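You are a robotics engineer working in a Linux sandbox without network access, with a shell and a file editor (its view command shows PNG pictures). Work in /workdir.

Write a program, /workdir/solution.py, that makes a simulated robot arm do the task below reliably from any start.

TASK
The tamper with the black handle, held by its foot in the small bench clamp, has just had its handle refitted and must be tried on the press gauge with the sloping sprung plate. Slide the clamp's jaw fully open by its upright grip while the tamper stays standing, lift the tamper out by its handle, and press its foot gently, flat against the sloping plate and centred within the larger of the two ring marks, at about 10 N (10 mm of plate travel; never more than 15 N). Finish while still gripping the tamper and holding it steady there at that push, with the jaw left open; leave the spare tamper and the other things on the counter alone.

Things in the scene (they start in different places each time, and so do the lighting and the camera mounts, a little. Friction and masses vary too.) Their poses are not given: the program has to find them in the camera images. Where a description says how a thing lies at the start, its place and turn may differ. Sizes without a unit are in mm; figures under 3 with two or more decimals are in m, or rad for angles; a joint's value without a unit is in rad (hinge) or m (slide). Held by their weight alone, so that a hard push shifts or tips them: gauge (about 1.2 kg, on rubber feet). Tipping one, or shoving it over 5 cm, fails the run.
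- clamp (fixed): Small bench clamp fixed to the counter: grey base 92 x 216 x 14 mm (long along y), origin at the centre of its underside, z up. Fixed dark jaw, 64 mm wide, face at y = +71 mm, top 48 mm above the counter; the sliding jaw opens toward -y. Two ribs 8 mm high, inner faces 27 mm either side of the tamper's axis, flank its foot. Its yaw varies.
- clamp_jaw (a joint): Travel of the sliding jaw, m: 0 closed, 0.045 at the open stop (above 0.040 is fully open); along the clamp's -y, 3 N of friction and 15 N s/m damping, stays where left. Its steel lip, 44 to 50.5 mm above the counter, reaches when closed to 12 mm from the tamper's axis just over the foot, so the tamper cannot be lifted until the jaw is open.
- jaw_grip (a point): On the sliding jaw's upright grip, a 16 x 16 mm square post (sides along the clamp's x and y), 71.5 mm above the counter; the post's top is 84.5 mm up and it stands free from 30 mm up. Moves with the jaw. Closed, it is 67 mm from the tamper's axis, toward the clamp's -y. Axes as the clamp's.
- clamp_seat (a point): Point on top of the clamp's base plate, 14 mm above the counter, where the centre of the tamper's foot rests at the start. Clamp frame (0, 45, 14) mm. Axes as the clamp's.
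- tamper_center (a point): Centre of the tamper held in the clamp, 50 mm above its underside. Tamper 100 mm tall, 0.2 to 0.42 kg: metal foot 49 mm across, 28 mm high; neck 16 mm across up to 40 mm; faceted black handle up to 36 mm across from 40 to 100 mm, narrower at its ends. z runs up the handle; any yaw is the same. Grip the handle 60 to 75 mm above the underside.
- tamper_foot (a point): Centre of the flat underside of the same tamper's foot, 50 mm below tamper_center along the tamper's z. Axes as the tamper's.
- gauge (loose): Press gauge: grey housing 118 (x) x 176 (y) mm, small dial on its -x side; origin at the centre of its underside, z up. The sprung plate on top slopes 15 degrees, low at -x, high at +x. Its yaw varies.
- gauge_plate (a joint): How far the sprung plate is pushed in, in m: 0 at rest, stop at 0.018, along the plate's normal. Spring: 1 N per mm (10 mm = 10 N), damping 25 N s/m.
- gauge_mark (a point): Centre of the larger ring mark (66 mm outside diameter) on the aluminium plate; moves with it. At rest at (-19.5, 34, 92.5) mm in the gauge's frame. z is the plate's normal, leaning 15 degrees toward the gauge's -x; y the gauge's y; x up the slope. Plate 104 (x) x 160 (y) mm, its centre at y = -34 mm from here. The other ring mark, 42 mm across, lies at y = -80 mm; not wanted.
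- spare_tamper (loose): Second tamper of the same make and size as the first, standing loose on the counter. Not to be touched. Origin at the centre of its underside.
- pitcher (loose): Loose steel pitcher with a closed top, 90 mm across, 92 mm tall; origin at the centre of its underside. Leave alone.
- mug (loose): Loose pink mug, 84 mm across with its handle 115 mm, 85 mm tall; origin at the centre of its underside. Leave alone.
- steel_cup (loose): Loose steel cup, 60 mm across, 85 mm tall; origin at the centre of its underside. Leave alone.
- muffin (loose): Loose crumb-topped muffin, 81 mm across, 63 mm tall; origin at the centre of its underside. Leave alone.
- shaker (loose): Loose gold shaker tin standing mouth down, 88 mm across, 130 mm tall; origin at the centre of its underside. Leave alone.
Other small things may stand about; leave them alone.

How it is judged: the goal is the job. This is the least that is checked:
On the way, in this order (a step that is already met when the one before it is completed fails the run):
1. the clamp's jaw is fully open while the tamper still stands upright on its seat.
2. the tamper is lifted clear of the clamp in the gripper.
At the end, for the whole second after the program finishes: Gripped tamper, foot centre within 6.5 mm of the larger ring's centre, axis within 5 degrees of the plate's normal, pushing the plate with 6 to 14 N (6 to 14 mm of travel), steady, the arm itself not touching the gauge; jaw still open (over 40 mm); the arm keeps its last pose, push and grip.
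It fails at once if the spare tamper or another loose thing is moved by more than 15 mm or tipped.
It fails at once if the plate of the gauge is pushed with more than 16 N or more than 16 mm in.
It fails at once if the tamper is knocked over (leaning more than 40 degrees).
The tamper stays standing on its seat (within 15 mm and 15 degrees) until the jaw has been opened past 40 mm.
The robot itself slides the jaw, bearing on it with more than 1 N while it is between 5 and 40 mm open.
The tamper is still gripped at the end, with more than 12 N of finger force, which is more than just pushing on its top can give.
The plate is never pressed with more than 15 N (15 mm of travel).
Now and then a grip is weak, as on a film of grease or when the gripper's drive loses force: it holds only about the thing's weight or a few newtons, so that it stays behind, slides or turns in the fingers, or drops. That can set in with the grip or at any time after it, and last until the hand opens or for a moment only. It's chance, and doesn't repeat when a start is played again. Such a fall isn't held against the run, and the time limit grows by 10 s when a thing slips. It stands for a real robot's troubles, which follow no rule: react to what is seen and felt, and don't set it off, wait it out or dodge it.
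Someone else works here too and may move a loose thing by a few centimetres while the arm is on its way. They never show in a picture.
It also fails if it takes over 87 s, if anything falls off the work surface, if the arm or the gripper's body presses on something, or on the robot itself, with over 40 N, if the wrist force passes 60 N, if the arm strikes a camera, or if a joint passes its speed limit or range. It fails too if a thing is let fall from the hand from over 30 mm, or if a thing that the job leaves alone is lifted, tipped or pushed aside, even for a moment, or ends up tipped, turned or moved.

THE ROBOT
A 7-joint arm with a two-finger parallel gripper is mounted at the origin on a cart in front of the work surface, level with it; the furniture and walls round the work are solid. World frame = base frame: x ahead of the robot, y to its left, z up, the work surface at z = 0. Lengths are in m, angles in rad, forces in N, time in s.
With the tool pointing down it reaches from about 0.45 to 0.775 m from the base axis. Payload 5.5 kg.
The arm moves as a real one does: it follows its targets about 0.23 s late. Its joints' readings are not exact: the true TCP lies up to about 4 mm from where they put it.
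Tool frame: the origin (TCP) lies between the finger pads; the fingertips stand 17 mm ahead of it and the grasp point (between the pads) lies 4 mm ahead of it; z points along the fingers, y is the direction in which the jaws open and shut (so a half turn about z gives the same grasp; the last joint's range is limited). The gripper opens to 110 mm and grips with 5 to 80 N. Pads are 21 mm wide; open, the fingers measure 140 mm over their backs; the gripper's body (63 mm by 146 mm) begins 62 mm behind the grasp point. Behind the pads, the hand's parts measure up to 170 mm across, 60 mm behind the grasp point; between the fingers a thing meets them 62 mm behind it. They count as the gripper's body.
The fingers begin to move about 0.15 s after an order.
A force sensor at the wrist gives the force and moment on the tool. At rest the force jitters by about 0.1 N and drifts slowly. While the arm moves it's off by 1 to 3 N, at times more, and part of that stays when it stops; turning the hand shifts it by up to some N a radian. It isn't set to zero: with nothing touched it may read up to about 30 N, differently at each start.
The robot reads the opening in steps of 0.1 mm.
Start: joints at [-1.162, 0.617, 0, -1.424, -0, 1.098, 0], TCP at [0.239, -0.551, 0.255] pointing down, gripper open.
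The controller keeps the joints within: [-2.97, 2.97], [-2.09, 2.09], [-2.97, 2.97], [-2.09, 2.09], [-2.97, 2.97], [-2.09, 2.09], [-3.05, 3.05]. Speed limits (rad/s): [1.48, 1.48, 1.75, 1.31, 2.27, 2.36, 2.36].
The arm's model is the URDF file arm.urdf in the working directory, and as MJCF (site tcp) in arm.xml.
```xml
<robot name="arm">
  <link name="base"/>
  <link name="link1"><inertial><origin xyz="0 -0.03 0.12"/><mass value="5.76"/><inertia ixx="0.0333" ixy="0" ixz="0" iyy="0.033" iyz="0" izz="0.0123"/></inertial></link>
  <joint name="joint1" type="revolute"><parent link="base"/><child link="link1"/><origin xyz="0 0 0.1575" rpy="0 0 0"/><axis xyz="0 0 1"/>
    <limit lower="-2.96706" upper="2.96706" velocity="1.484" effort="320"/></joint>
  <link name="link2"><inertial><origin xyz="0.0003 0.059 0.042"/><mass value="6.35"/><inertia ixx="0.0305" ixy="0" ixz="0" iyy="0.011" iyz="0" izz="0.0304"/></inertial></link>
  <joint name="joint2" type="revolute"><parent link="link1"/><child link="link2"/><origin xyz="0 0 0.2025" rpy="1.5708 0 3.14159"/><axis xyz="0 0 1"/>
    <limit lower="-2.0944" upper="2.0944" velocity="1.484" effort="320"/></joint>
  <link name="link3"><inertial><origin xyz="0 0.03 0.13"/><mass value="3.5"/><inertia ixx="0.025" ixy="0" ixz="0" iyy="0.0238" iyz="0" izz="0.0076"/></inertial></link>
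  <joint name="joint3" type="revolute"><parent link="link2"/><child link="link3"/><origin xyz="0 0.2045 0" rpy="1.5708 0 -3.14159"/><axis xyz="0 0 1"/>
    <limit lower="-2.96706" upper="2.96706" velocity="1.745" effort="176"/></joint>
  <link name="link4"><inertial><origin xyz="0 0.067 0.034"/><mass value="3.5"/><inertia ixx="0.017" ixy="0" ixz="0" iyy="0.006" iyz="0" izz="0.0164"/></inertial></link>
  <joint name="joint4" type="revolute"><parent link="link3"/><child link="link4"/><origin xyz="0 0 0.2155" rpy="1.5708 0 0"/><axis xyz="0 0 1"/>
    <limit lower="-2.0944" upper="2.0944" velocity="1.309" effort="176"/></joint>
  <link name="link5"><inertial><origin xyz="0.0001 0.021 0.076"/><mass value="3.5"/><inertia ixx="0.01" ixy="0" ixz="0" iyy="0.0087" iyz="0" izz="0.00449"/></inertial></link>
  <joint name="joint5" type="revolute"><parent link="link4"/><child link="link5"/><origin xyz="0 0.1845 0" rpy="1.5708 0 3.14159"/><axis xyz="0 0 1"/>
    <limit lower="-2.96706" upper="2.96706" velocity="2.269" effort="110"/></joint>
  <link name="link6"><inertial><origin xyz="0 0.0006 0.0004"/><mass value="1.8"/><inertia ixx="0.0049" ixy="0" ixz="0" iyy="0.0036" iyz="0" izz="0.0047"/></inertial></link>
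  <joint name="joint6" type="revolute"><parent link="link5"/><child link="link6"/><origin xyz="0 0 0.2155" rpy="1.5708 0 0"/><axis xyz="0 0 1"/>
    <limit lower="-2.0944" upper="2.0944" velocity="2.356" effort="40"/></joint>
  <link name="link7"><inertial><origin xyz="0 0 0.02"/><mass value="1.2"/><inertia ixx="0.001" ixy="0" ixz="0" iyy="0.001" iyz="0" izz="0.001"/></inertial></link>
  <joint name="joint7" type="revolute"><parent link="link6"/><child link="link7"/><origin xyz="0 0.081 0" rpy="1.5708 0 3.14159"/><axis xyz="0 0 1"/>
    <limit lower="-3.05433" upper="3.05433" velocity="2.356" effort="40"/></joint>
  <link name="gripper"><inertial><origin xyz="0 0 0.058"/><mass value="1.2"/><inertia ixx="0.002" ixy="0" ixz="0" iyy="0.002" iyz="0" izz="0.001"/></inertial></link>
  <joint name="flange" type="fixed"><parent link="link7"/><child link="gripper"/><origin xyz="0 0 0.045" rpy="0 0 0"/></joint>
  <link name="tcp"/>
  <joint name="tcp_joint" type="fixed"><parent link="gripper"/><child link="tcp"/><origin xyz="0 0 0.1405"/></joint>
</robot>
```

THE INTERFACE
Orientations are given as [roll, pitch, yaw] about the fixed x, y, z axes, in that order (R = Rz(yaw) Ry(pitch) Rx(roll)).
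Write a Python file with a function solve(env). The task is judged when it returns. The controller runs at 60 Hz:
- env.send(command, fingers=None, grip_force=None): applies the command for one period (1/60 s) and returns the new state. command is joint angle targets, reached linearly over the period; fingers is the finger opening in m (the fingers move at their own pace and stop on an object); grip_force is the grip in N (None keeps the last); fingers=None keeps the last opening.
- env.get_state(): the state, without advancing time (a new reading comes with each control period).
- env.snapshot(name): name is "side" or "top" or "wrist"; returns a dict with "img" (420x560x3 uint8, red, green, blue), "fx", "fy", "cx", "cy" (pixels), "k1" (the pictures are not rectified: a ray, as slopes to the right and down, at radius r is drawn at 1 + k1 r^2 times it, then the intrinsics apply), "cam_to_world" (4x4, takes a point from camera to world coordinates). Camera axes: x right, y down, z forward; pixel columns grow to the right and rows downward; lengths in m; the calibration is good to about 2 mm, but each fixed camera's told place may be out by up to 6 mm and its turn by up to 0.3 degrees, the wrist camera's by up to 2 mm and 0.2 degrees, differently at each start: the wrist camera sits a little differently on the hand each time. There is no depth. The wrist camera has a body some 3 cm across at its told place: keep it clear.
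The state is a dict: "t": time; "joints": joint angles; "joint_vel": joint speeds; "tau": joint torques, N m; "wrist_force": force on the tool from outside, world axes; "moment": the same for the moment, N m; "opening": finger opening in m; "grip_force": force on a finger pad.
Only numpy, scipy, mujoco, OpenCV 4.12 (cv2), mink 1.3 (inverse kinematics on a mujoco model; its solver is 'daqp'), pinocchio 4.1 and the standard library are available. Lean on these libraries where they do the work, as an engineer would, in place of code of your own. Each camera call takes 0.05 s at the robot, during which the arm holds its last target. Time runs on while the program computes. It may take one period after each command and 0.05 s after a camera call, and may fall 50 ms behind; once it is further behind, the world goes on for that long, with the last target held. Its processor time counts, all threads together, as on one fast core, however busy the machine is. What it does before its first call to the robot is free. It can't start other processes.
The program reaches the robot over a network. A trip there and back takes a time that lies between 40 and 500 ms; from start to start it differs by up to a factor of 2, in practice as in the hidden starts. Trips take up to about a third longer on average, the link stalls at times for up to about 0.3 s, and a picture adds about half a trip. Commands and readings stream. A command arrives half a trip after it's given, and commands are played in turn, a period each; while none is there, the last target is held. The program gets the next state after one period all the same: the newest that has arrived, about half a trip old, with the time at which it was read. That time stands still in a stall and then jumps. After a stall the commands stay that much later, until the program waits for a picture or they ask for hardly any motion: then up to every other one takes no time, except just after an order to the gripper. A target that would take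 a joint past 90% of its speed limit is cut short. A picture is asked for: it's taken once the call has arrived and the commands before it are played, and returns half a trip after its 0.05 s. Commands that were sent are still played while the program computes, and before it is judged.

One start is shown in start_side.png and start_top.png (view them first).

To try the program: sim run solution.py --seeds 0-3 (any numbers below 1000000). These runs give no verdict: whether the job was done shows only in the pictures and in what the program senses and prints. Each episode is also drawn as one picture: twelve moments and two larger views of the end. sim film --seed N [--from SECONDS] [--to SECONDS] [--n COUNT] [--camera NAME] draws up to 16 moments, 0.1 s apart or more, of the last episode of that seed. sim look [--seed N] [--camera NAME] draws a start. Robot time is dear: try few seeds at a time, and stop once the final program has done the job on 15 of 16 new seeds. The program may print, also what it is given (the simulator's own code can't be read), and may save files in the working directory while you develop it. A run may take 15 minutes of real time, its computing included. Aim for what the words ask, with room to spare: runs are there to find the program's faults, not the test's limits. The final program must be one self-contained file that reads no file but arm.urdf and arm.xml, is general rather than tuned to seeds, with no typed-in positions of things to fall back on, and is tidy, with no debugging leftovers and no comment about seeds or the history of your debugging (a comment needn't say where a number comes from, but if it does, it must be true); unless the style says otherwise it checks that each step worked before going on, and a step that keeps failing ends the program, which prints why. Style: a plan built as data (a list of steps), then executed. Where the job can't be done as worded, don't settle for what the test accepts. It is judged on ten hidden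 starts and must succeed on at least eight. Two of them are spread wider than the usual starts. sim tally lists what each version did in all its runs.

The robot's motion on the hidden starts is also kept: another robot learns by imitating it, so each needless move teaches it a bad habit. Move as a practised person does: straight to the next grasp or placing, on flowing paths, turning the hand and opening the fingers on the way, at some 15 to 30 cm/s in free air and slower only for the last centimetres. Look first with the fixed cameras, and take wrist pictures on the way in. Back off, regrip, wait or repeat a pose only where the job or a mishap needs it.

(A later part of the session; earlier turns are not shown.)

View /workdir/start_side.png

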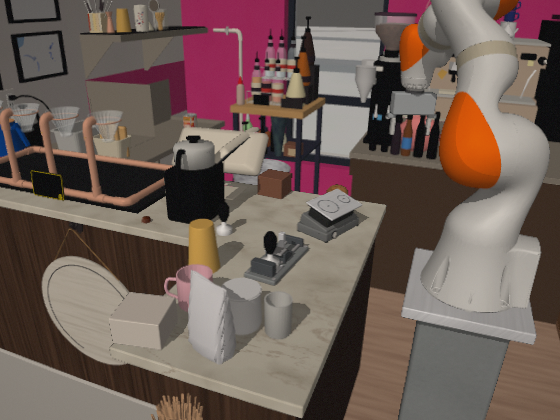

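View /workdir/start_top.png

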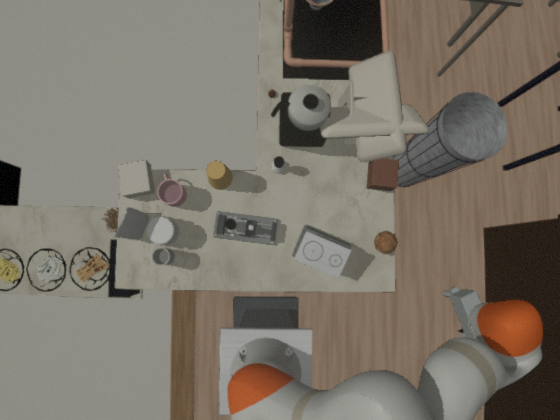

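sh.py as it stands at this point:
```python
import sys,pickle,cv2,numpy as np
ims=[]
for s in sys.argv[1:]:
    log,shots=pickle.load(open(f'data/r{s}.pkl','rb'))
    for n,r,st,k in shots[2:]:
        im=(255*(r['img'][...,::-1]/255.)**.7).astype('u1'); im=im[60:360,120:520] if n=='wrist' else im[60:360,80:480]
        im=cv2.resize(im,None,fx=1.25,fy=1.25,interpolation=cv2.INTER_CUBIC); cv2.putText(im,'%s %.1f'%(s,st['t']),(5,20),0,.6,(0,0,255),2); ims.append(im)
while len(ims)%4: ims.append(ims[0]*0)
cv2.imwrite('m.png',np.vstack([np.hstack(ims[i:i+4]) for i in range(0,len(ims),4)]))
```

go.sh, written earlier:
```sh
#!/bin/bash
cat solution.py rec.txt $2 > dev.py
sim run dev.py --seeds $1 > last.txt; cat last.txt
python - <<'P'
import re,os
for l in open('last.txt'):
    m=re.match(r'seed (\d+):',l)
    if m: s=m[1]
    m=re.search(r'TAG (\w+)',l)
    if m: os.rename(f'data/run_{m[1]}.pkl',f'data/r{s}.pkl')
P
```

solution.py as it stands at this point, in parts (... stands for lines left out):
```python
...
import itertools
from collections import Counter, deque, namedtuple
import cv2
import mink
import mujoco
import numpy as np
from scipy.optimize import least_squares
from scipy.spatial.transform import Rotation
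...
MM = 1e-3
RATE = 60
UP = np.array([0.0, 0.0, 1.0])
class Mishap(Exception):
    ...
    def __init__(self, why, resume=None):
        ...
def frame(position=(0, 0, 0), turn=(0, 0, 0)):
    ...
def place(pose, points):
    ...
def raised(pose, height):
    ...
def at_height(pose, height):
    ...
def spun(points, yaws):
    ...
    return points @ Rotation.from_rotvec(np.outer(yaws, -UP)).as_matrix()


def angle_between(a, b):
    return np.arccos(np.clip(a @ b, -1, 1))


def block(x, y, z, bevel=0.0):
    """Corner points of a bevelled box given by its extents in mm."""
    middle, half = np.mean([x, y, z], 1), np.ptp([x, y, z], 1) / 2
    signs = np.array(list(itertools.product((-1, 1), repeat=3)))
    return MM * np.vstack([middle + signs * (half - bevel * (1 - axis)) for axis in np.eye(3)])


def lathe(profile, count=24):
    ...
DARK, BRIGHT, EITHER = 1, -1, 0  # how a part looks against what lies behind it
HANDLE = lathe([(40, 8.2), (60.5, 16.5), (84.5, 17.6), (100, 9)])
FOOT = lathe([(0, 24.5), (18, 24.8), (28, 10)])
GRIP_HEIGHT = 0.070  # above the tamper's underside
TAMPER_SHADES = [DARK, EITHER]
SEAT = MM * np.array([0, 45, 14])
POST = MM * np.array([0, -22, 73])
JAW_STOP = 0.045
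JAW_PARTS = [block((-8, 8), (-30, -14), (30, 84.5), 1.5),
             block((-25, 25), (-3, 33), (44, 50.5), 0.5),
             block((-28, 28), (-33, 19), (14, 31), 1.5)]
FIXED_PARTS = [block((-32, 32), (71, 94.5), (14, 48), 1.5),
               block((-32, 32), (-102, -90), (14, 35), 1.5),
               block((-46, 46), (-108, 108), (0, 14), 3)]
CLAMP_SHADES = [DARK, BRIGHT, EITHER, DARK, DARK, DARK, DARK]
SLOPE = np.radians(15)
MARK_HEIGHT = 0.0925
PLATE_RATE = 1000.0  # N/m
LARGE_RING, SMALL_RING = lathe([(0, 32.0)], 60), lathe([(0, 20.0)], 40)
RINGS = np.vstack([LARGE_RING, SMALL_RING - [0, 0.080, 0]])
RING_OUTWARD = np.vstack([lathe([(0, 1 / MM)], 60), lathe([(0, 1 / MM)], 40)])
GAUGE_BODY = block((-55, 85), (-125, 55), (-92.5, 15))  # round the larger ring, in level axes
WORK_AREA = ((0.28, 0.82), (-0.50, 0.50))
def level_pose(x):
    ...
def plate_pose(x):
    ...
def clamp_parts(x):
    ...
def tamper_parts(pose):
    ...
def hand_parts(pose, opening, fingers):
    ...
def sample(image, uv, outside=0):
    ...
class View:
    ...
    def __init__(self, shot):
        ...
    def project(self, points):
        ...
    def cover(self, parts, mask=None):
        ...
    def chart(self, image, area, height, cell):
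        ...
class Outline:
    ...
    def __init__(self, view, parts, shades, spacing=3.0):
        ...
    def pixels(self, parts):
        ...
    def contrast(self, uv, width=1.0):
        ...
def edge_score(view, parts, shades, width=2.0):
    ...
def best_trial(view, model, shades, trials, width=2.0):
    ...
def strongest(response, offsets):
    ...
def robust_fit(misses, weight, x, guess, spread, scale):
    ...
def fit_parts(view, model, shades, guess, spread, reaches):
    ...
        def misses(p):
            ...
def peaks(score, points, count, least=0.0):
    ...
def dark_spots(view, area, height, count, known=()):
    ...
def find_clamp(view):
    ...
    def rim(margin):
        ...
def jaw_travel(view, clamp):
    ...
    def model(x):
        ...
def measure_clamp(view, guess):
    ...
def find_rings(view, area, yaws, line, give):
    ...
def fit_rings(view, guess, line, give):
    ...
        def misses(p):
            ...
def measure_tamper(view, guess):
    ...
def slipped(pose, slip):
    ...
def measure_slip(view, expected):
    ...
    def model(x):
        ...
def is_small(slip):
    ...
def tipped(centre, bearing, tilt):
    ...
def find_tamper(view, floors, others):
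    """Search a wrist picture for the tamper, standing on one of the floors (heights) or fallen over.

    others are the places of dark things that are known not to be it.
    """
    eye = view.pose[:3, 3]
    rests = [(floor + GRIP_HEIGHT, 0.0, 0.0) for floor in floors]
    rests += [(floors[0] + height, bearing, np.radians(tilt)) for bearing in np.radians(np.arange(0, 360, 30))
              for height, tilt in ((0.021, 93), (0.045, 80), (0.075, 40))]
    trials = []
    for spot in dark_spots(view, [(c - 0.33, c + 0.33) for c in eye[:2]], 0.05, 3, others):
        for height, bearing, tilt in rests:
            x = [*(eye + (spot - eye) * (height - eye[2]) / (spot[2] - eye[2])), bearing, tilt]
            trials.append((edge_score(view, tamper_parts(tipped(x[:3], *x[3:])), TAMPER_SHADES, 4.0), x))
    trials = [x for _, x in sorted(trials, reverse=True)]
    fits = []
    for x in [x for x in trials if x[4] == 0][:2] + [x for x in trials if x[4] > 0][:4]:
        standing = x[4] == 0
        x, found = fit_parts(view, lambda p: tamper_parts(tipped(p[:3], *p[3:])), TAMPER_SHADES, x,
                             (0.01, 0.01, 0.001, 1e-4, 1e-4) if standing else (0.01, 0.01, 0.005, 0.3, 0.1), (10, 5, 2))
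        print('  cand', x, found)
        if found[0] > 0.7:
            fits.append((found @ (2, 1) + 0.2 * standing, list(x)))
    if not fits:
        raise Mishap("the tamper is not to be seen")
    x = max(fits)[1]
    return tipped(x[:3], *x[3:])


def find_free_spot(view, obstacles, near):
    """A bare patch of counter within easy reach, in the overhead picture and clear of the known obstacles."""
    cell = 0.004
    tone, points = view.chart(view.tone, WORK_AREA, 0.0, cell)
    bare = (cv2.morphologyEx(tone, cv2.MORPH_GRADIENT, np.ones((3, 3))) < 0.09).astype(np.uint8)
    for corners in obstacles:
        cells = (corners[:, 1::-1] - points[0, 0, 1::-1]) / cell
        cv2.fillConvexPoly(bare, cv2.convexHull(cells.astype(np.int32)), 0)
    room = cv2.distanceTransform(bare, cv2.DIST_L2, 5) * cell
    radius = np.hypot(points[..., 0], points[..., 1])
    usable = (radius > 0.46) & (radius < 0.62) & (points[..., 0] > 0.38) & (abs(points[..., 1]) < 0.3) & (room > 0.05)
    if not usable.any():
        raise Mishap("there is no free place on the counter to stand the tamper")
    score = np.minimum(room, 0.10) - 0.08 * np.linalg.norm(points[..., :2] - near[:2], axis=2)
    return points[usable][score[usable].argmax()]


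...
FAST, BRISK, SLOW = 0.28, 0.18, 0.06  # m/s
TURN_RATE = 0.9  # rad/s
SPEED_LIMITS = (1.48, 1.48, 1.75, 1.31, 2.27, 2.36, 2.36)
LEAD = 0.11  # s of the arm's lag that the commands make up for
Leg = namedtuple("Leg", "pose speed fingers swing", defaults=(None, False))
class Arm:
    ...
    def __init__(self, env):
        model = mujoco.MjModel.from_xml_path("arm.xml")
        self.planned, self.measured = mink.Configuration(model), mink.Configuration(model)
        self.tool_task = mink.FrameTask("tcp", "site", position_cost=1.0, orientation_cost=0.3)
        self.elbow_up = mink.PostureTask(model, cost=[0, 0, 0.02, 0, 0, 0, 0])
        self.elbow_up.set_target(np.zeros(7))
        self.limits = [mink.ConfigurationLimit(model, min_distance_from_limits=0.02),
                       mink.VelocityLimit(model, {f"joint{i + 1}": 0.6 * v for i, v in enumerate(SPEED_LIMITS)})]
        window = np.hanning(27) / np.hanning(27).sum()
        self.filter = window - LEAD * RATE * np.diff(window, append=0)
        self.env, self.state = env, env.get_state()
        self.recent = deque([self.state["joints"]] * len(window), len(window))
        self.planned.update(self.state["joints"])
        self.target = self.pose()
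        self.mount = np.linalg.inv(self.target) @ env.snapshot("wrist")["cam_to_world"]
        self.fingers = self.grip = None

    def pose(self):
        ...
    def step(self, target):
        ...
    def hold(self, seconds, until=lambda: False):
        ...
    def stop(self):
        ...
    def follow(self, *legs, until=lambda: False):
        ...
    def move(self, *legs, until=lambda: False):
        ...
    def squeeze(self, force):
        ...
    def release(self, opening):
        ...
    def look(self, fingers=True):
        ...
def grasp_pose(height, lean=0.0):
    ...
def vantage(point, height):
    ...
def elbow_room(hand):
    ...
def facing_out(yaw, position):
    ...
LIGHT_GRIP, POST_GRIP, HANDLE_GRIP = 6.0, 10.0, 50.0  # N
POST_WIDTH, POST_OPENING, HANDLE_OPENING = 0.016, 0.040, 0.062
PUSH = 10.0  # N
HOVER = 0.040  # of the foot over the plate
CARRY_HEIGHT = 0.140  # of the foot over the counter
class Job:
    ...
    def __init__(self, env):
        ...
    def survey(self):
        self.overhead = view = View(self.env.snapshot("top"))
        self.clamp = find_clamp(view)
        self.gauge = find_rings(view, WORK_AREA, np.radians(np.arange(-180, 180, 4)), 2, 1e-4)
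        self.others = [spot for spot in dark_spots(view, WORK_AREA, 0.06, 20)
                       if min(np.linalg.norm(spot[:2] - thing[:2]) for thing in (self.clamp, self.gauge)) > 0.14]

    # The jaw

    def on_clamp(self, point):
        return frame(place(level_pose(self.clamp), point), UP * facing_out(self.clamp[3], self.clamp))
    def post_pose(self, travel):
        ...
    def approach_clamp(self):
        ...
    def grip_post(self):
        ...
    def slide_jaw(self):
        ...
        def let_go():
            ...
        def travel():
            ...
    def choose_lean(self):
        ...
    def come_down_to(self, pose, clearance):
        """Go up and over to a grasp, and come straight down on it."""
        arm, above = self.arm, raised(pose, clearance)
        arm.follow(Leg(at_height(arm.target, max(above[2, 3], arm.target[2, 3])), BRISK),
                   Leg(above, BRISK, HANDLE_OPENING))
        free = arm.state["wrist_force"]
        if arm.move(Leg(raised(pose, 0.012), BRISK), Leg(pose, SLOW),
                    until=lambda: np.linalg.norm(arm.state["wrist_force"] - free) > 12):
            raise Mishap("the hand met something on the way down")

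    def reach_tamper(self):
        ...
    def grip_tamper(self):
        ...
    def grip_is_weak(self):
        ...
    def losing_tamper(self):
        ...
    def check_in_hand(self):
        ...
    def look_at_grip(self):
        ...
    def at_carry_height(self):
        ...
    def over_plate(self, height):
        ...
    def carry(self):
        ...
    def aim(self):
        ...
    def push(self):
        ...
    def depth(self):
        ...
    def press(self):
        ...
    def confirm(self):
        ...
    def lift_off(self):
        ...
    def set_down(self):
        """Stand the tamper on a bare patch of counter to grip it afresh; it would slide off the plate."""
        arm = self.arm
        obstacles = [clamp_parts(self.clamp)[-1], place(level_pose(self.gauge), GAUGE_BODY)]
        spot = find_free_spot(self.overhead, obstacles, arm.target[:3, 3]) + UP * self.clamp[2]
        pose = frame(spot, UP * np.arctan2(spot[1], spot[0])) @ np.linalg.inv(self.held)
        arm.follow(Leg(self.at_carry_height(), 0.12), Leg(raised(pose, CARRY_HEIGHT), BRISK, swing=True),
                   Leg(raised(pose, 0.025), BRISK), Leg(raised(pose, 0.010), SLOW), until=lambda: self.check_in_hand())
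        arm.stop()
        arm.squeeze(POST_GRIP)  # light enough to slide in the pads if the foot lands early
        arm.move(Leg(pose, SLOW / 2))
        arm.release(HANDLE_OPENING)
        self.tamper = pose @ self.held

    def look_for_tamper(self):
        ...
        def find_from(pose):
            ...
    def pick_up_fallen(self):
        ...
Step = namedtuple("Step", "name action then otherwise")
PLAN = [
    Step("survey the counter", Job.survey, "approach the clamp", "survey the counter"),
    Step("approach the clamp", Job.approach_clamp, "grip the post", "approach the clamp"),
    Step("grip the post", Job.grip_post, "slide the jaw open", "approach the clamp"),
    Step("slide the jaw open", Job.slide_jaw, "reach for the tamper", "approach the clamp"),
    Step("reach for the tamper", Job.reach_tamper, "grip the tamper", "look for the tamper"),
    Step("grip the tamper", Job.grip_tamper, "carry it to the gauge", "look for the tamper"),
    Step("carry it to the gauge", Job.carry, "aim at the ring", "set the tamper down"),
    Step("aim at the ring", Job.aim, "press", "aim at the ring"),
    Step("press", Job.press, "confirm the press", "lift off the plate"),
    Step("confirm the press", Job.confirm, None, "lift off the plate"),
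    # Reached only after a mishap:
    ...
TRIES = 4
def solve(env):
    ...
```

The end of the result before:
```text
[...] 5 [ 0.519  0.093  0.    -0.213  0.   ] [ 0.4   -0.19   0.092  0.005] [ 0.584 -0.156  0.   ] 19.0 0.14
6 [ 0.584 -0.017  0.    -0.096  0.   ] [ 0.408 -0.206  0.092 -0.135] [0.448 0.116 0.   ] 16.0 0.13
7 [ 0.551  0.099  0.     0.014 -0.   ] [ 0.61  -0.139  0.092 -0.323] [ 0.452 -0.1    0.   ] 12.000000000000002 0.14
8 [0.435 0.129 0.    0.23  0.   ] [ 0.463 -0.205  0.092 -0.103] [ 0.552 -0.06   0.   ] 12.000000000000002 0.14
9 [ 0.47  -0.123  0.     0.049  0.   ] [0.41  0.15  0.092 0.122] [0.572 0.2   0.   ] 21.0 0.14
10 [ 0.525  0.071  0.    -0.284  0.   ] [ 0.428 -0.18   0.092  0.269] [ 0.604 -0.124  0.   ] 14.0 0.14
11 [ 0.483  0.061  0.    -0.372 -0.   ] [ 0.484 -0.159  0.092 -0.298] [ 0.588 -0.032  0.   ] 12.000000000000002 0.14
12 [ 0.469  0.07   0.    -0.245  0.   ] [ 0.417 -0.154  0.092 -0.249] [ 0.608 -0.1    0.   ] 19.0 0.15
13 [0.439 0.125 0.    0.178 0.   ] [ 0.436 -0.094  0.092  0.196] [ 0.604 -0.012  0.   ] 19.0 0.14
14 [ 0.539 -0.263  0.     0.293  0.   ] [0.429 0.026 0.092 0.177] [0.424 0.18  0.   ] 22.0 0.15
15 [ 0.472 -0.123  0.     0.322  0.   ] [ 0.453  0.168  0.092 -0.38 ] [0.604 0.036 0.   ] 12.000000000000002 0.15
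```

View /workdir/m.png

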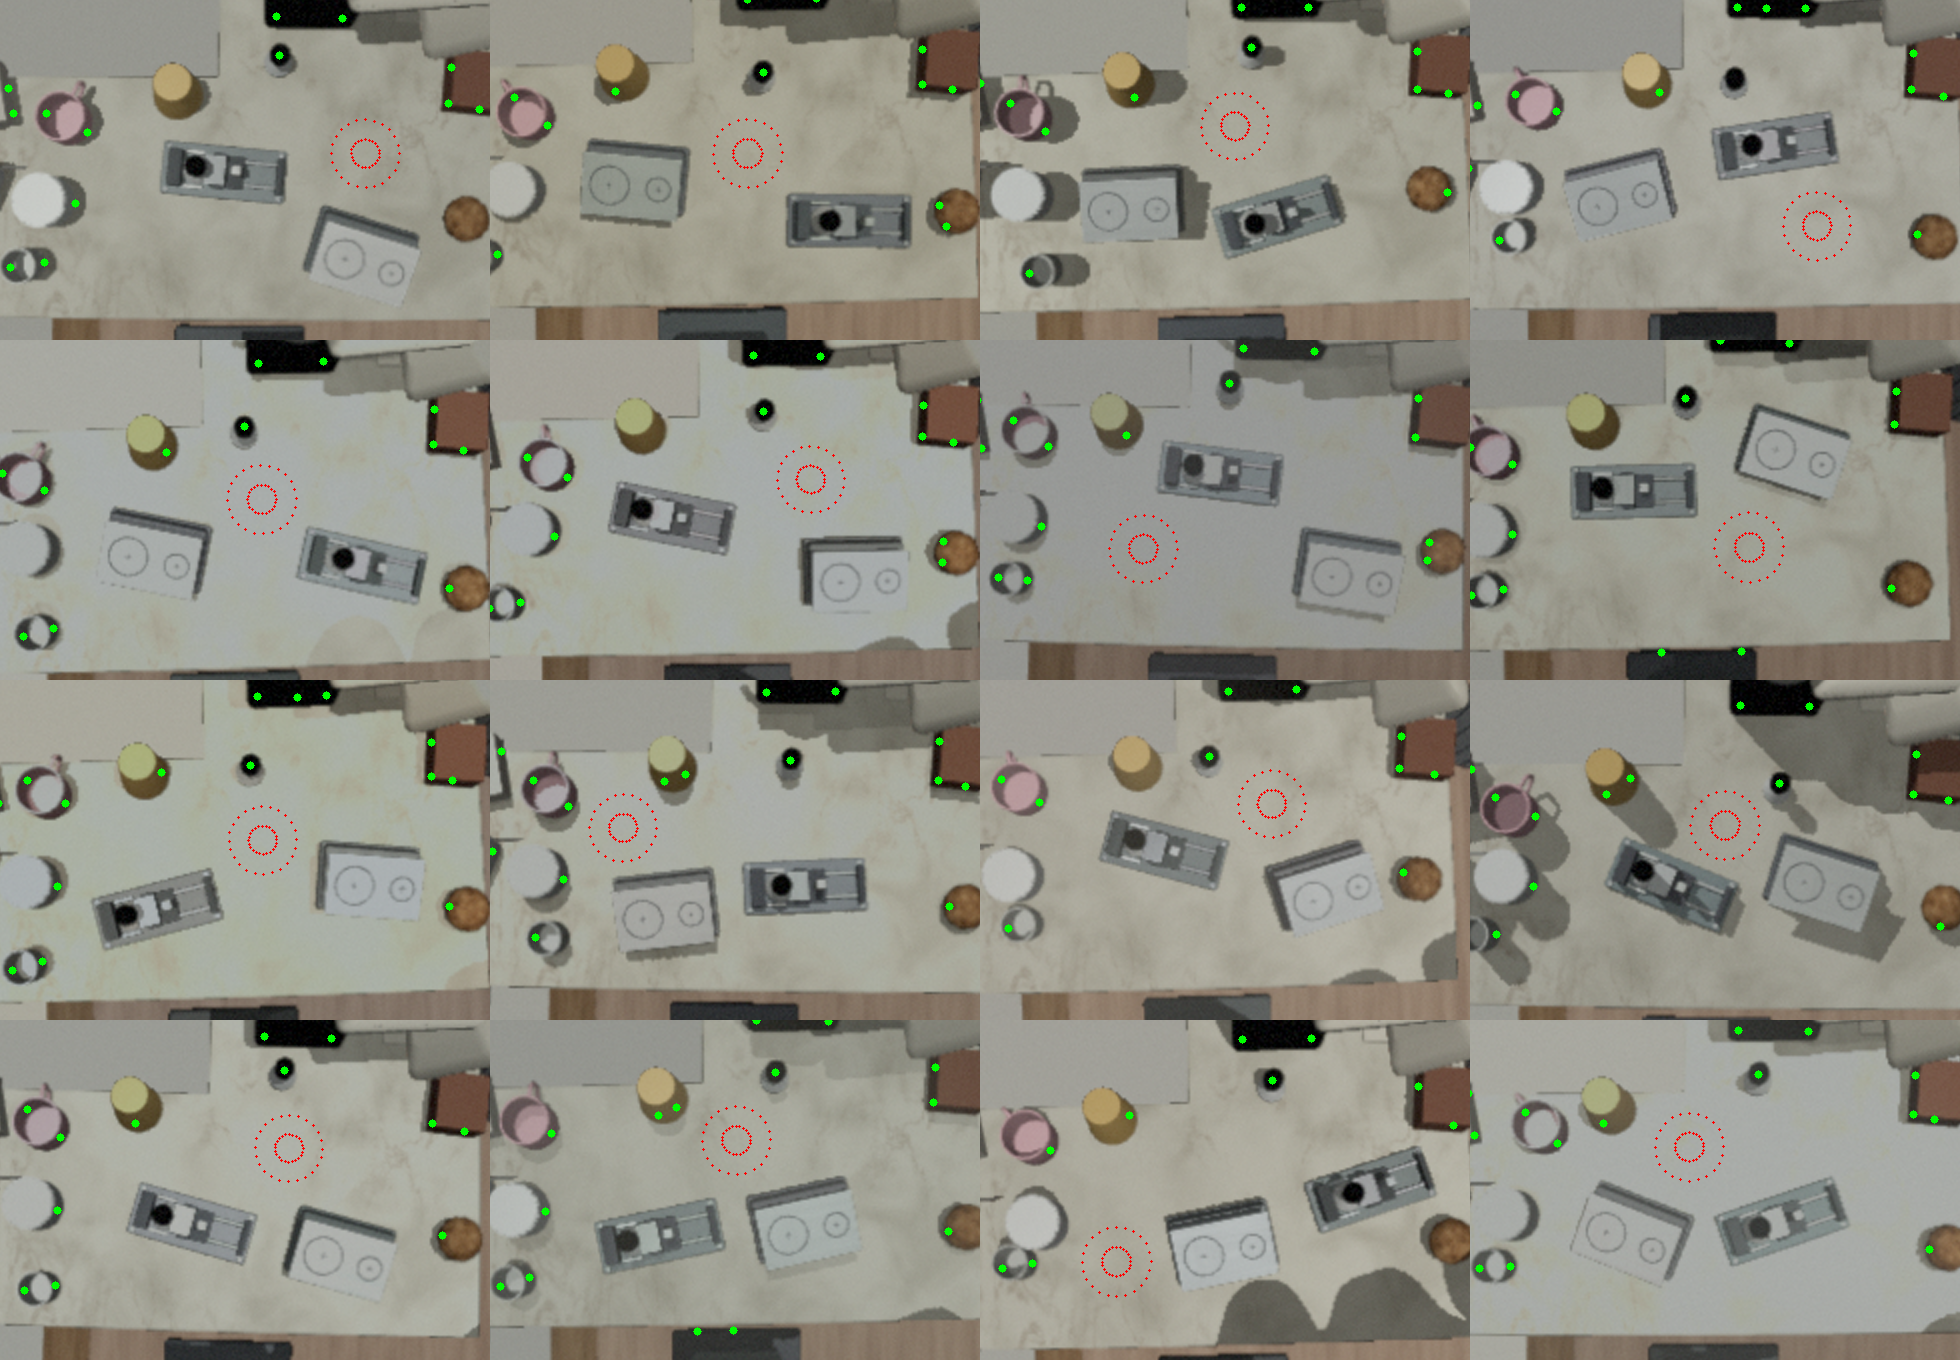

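```bash
cd /workdir; cat > ed.py <<'E'
s=open('solution.py').read()
def sub(a,b,new):
    global s
    i=s.index(a); j=s.index(b,i); s=s[:i]+new+s[j:]
def rep(a,b):
    global s
    assert s.count(a)==1,(s.count(a),a)
    s=s.replace(a,b)
def save(): open('solution.py','w').write(s)
E
python - <<'E'
from ed import *
sub("    score = np.minimum(room, 0.10)","    return points[usable]",'''    behind = points[..., :2] * (1 + 0.06 / radius[..., None])  # where the leaning hand will be
    hand_room = sample(room, (behind - points[0, 0, :2])[..., ::-1] / cell)
    score = (np.minimum(room, 0.08) + 0.5 * np.minimum(hand_room, 0.08)
             - 0.08 * np.linalg.norm(points[..., :2] - near[:2], axis=2))
''')
sub("        self.others = [spot","\n    # The jaw",'''        self.others = [spot for spot in dark_spots(view, WORK_AREA, 0.06, 20)
                       if not any(lies_over(spot, corners) for corners in self.fixtures())]

    def fixtures(self):
        """Corner points of the clamp's base and of the gauge."""
        return [clamp_parts(self.clamp)[-1], place(level_pose(self.gauge), GAUGE_BODY)]
''')
rep('''        obstacles = [clamp_parts(self.clamp)[-1], place(level_pose(self.gauge), GAUGE_BODY)]
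''','')
rep("self.overhead, obstacles,","self.overhead, self.fixtures(),")
rep('''def block(''','''def lies_over(point, corners):
    hull = cv2.convexHull(corners[:, :2].astype(np.float32))
    return cv2.pointPolygonTest(hull, tuple(point[:2]), True) > -0.01


def block(''')
rep("        if found[0] > 0.7:","        if found[0] > 0.7 and all(np.linalg.norm(x[:2] - other[:2]) > 0.035 for other in others):")
rep('''        arm.follow(Leg(at_height(arm.target, max(above[2, 3], arm.target[2, 3])), BRISK),
                   Leg(above, BRISK, HANDLE_OPENING))
        free = arm.state["wrist_force"]
        if arm.move(Leg(raised(pose, 0.012), BRISK), Leg(pose, SLOW),
                    until=lambda: np.linalg.norm(arm.state["wrist_force"] - free) > 12):
''','''
        def bumped():
            over_it = np.linalg.norm(arm.pose()[:2, 3] - pose[:2, 3]) < 0.03
            return over_it and np.linalg.norm(arm.state["wrist_force"] - arm.idle_force) > 15
        arm.follow(Leg(at_height(arm.target, max(above[2, 3], arm.target[2, 3])), BRISK),
                   Leg(above, BRISK, HANDLE_OPENING))
        if arm.move(Leg(raised(pose, 0.012), BRISK), Leg(pose, SLOW), until=bumped):
''')
rep("        self.fingers = self.grip = None\n",'''        self.idle_force = self.state["wrist_force"]
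        self.fingers = self.grip = None
''')
save()
E
cat > inj.txt <<'E'
_send=_Rec.send
def _inj(s,c,fingers=None,grip_force=None):
    st=s.__dict__.setdefault('st',dict(n=0,done=False))
    on=False
    if grip_force==50 and fingers==0 and not st['done']:
        st['n']+=1; n=st['n']
        if MODE=='behind' and 35<n<85: fingers=.036; on=True
        if MODE=='turn' and n>35: grip_force=5; on=True
        if MODE=='drop' and DROP<n<DROP+25: fingers=.04; on=True
    elif st['n']: st['done']=True
    if on: st['last']=len(s.log)
    r=_send(s,c,fingers,grip_force)
    if len(s.log)-st.get('last',-999)<40: r=dict(r); r['grip_force']=50.
    s.fake=len(s.log)-st.get('last',-999)<40
    return r
_Rec.send=_inj
_Rec.get_state=lambda s: dict(s.e.get_state(),grip_force=50.) if getattr(s,'fake',0) else s.e.get_state()
E
(echo "MODE='behind'"; cat inj.txt) > x.txt; ./go.sh 4 x.txt
(echo "MODE='turn'"; cat inj.txt) > x.txt; ./go.sh 5 x.txt
(echo "MODE='drop';DROP=95"; cat inj.txt) > x.txt; ./go.sh 6 x.txt; python sh.py 4 5 6
```

View /workdir/m.png

```text
seed 4: ran (25.6 s, 0.69 s of it while the program computed)
  peaks (forces smoothed over 0.04 s; joint_speed as a share of its limit): {'wrist_N': 19.65, 'joint_speed': 0.49}
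  printed:
      rings [ 0.4701  0.167   0.0925 -0.2316] 1.0 1.0
      clamp [ 0.445  -0.227  -0.0021 -0.2362 -0.0005] [0.5849 0.7059 0.9245 0.7419 0.9388 0.9259 1.    ]
    3.1 s, approach the clamp: the clamp with its tamper does not show in the wrist picture
      clamp [ 0.4451 -0.227  -0.0021 -0.236  -0.0003] [0.6604 0.7143 0.8519 0.6061 0.9412 0.9273 1.    ]
      tamper [ 0.002  -0.0001  0.0005] [0.9211 0.5397]
      jaw 0.0460711416261108 12.000000000000002 0.033756 49.93310094720073
    12.3 s, carry it to the gauge: the tamper has left the fingers
      cand [ 0.4593 -0.1852  0.0819 -0.      0.    ] [1.    0.413]
      cand [ 0.4599 -0.1836  0.0824  0.      0.    ] [0.9825 0.3696]
      cand [ 0.4574 -0.1959  0.0896  1.4227  1.4654] [0.7333 0.    ]
      cand [ 0.4553 -0.1922  0.0827  1.0229  0.6594] [0.6667 0.5385]
      cand [ 0.4606 -0.186   0.0925  5.0156  0.4167] [0.4615 0.42  ]
      cand [ 0.4424 -0.217   0.0614  1.4503  1.3712] [0.5814 0.    ]
      cand [ 0.4577 -0.1835  0.0833  0.     -0.    ] [1.     0.6765]
      cand [ 0.4578 -0.1835  0.0837  0.     -0.    ] [1.     0.7353]
      cand [ 0.4512 -0.1816  0.0758  5.9086  0.7175] [0.76   0.4737]
      cand [ 0.4493 -0.1819  0.0722 -0.2147  0.7905] [0.7451 0.3684]
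      cand [ 0.4644  0.1327 -0.0004  3.304   1.6078] [0.7115 0.4333]
      cand [ 0.4635  0.15   -0.0191  0.4519  1.7204] [0.72 0.6 ]
      tamper [-0.0001 -0.0002 -0.0009] [0.8919 0.5968]
      slip [-0.0002  0.0026] [0.8919]
      rings [ 0.4707  0.1635  0.0911 -0.2095] 0.6333333333333333 1.0
      press 9.584855619519493 0.010161327444530598 0.010604798929407787
      slip [ 0.     -0.0004] [0.9189]
      rings [ 0.4733  0.1627  0.0819 -0.2102] 0.6333333333333333 1.0
    Pressing: push 9.9 N, plate travel 9.6 mm, foot 0.4 mm off centre and 0.0 degrees off square
    end 24.025
    TAG 4c9f04
seed 4 drawn, picture: /workdir/pics/film_25_4.png
1 run
seed 5: ran (33.55 s, 0.68 s of it while the program computed)
  peaks (forces smoothed over 0.04 s; joint_speed as a share of its limit): {'wrist_N': 22.38, 'joint_speed': 0.59}
  printed:
      rings [ 0.4001 -0.1904  0.0925  0.0061] 1.0 1.0
      clamp [ 0.516   0.0896 -0.0016 -0.2008 -0.0006] [1.     0.7429 0.8654 0.5938 0.86   0.9815 1.    ]
      tamper [-0.     -0.0004  0.0003] [0.8919 0.7714]
      jaw 0.04548936105858815 19.0 0.033756 49.79149461927591
      slip [-0.0024  0.2076] [0.6316]
      slip2 [-0.0058  0.2777] [0.7736 0.9808]
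      rings [ 0.3984 -0.1907  0.0912  0.0142] 0.7666666666666667 1.0
    13.9 s, aim at the ring: the tamper has slipped in the fingers
      cand [ 0.5643 -0.1523  0.0664  0.      0.    ] [1.     0.8649]
      cand [ 0.5615 -0.1523  0.0583  0.      0.    ] [0.92 0.75]
      cand [ 0.5604 -0.1526  0.0676  0.1214  0.7737] [0.75   0.3846]
      cand [ 0.5596 -0.1529  0.065   0.1742  0.7928] [0.7308 0.3077]
      cand [ 0.3847 -0.3157  0.0175  0.6015  1.5634] [0.7778 0.3529]
      cand [ 0.5606 -0.1517  0.0678  6.0384  0.7641] [0.7692 0.2105]
      tamper [-0.0003 -0.0001  0.0018] [0.8529 1.    ]
    22.9 s, grip the tamper: the grip on the handle is weak
      tamper [ 0.0001 -0.0009  0.    ] [0.8919 0.9718]
    24.9 s, grip the tamper: the grip on the handle is weak
      tamper [-0.0001  0.0001 -0.0001] [0.8857 0.9859]
      slip [-0.0001  0.0022] [0.8]
      rings [ 0.3983 -0.1906  0.0913  0.0143] 0.6333333333333333 1.0
      press 9.53897882340108 0.010881107559175296 0.011291612805993894
      slip [-0.      0.0015] [0.8571]
      rings [ 0.401  -0.1908  0.0826  0.0139] 0.6333333333333333 1.0
    Pressing: push 9.8 N, plate travel 9.1 mm, foot 0.7 mm off centre and 0.1 degrees off square
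    end 31.9667
    TAG 6fc720
seed 5 drawn, picture: /workdir/pics/film_26_5.png
1 run
seed 6: ran (38.14 s, 0.98 s of it while the program computed)
  peaks (forces smoothed over 0.04 s; joint_speed as a share of its limit): {'wrist_N': 22.65, 'joint_speed': 0.55}
  printed:
      rings [ 0.4077 -0.2064  0.0925 -0.1362] 1.0 1.0
      clamp [ 0.5788 -0.0162  0.0008 -0.0879 -0.0005] [0.9811 0.5714 0.8    0.7097 0.94   0.9259 1.    ]
      tamper [ 0.0022 -0.0006  0.0016] [1.     0.5441]
      jaw 0.04612233765165446 16.0 0.033988 49.88324160545744
    13.1 s, aim at the ring: the tamper has left the fingers
      cand [ 0.4123 -0.0645  0.085   0.     -0.    ] [0.3036 0.225 ]
      cand [ 0.4133 -0.07    0.0926  0.      0.    ] [0.3103 0.2195]
      cand [ 0.395  -0.0334  0.0166  3.0511  1.6323] [0.9057 0.7925]
      cand [ 0.3922 -0.0354  0.0207 -0.2631  1.215 ] [0.8   0.025]
      cand [ 0.3946 -0.0325  0.0146  3.1148  1.4892] [0.9057 0.66  ]
      cand [ 0.3986 -0.0544  0.0557  5.1774  0.5575] [0.5455 0.3   ]
      cand [ 0.4043 -0.0366  0.0423  0.     -0.    ] [0.4524 0.129 ]
      cand [ 0.4039 -0.0365  0.0412 -0.     -0.    ] [0.4762 0.1613]
      cand [ 0.3958 -0.0378  0.0165  3.0444  1.6294] [0.9184 0.8542]
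      cand [ 0.3925 -0.037   0.0199 -0.0504  1.2511] [0.8936 0.    ]
      cand [ 0.3978 -0.0368  0.0335  3.0197  1.3033] [0.5926 0.8958]
      cand [ 0.3902 -0.0374  0.0143 -0.0699  1.325 ] [0.9149 0.    ]
    16.4 s, look for the tamper: the tamper has fallen over
      slip [-0.0006  0.0262] [0.4898]
      slip2 [-0.0041  0.081 ] [0.78   0.8148]
      cand [0.4385 0.1428 0.0699 0.     0.    ] [1.     0.8205]
      cand [0.4385 0.1427 0.0698 0.     0.    ] [1.     0.8205]
      cand [0.4354 0.1411 0.0721 0.4966 0.8348] [0.717  0.0256]
      cand [0.4449 0.1415 0.0884 1.1531 0.5814] [0.625 0.325]
      cand [0.4344 0.143  0.0693 0.1061 0.7569] [0.6604 0.0789]
      cand [0.2165 0.4007 0.0017 4.2035 1.8738] [0.6136 0.    ]
      tamper [ 0.0004 -0.0005  0.0011] [0.8421 0.8955]
      slip [-0.0003 -0.0005] [0.8919]
      rings [ 0.4021 -0.2022  0.0936 -0.1244] 0.5833333333333334 1.0
      press 9.378007560340047 0.011032856848059071 0.011593275389532537
      slip [ 0.0002 -0.003 ] [0.8421]
      rings [ 0.4048 -0.2028  0.0844 -0.1249] 0.6333333333333333 1.0
    Pressing: push 9.8 N, plate travel 9.6 mm, foot 0.4 mm off centre and 0.2 degrees off square
    end 36.4
    TAG a2958c
seed 6 drawn, picture: /workdir/pics/film_27_6.png
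1 run
```

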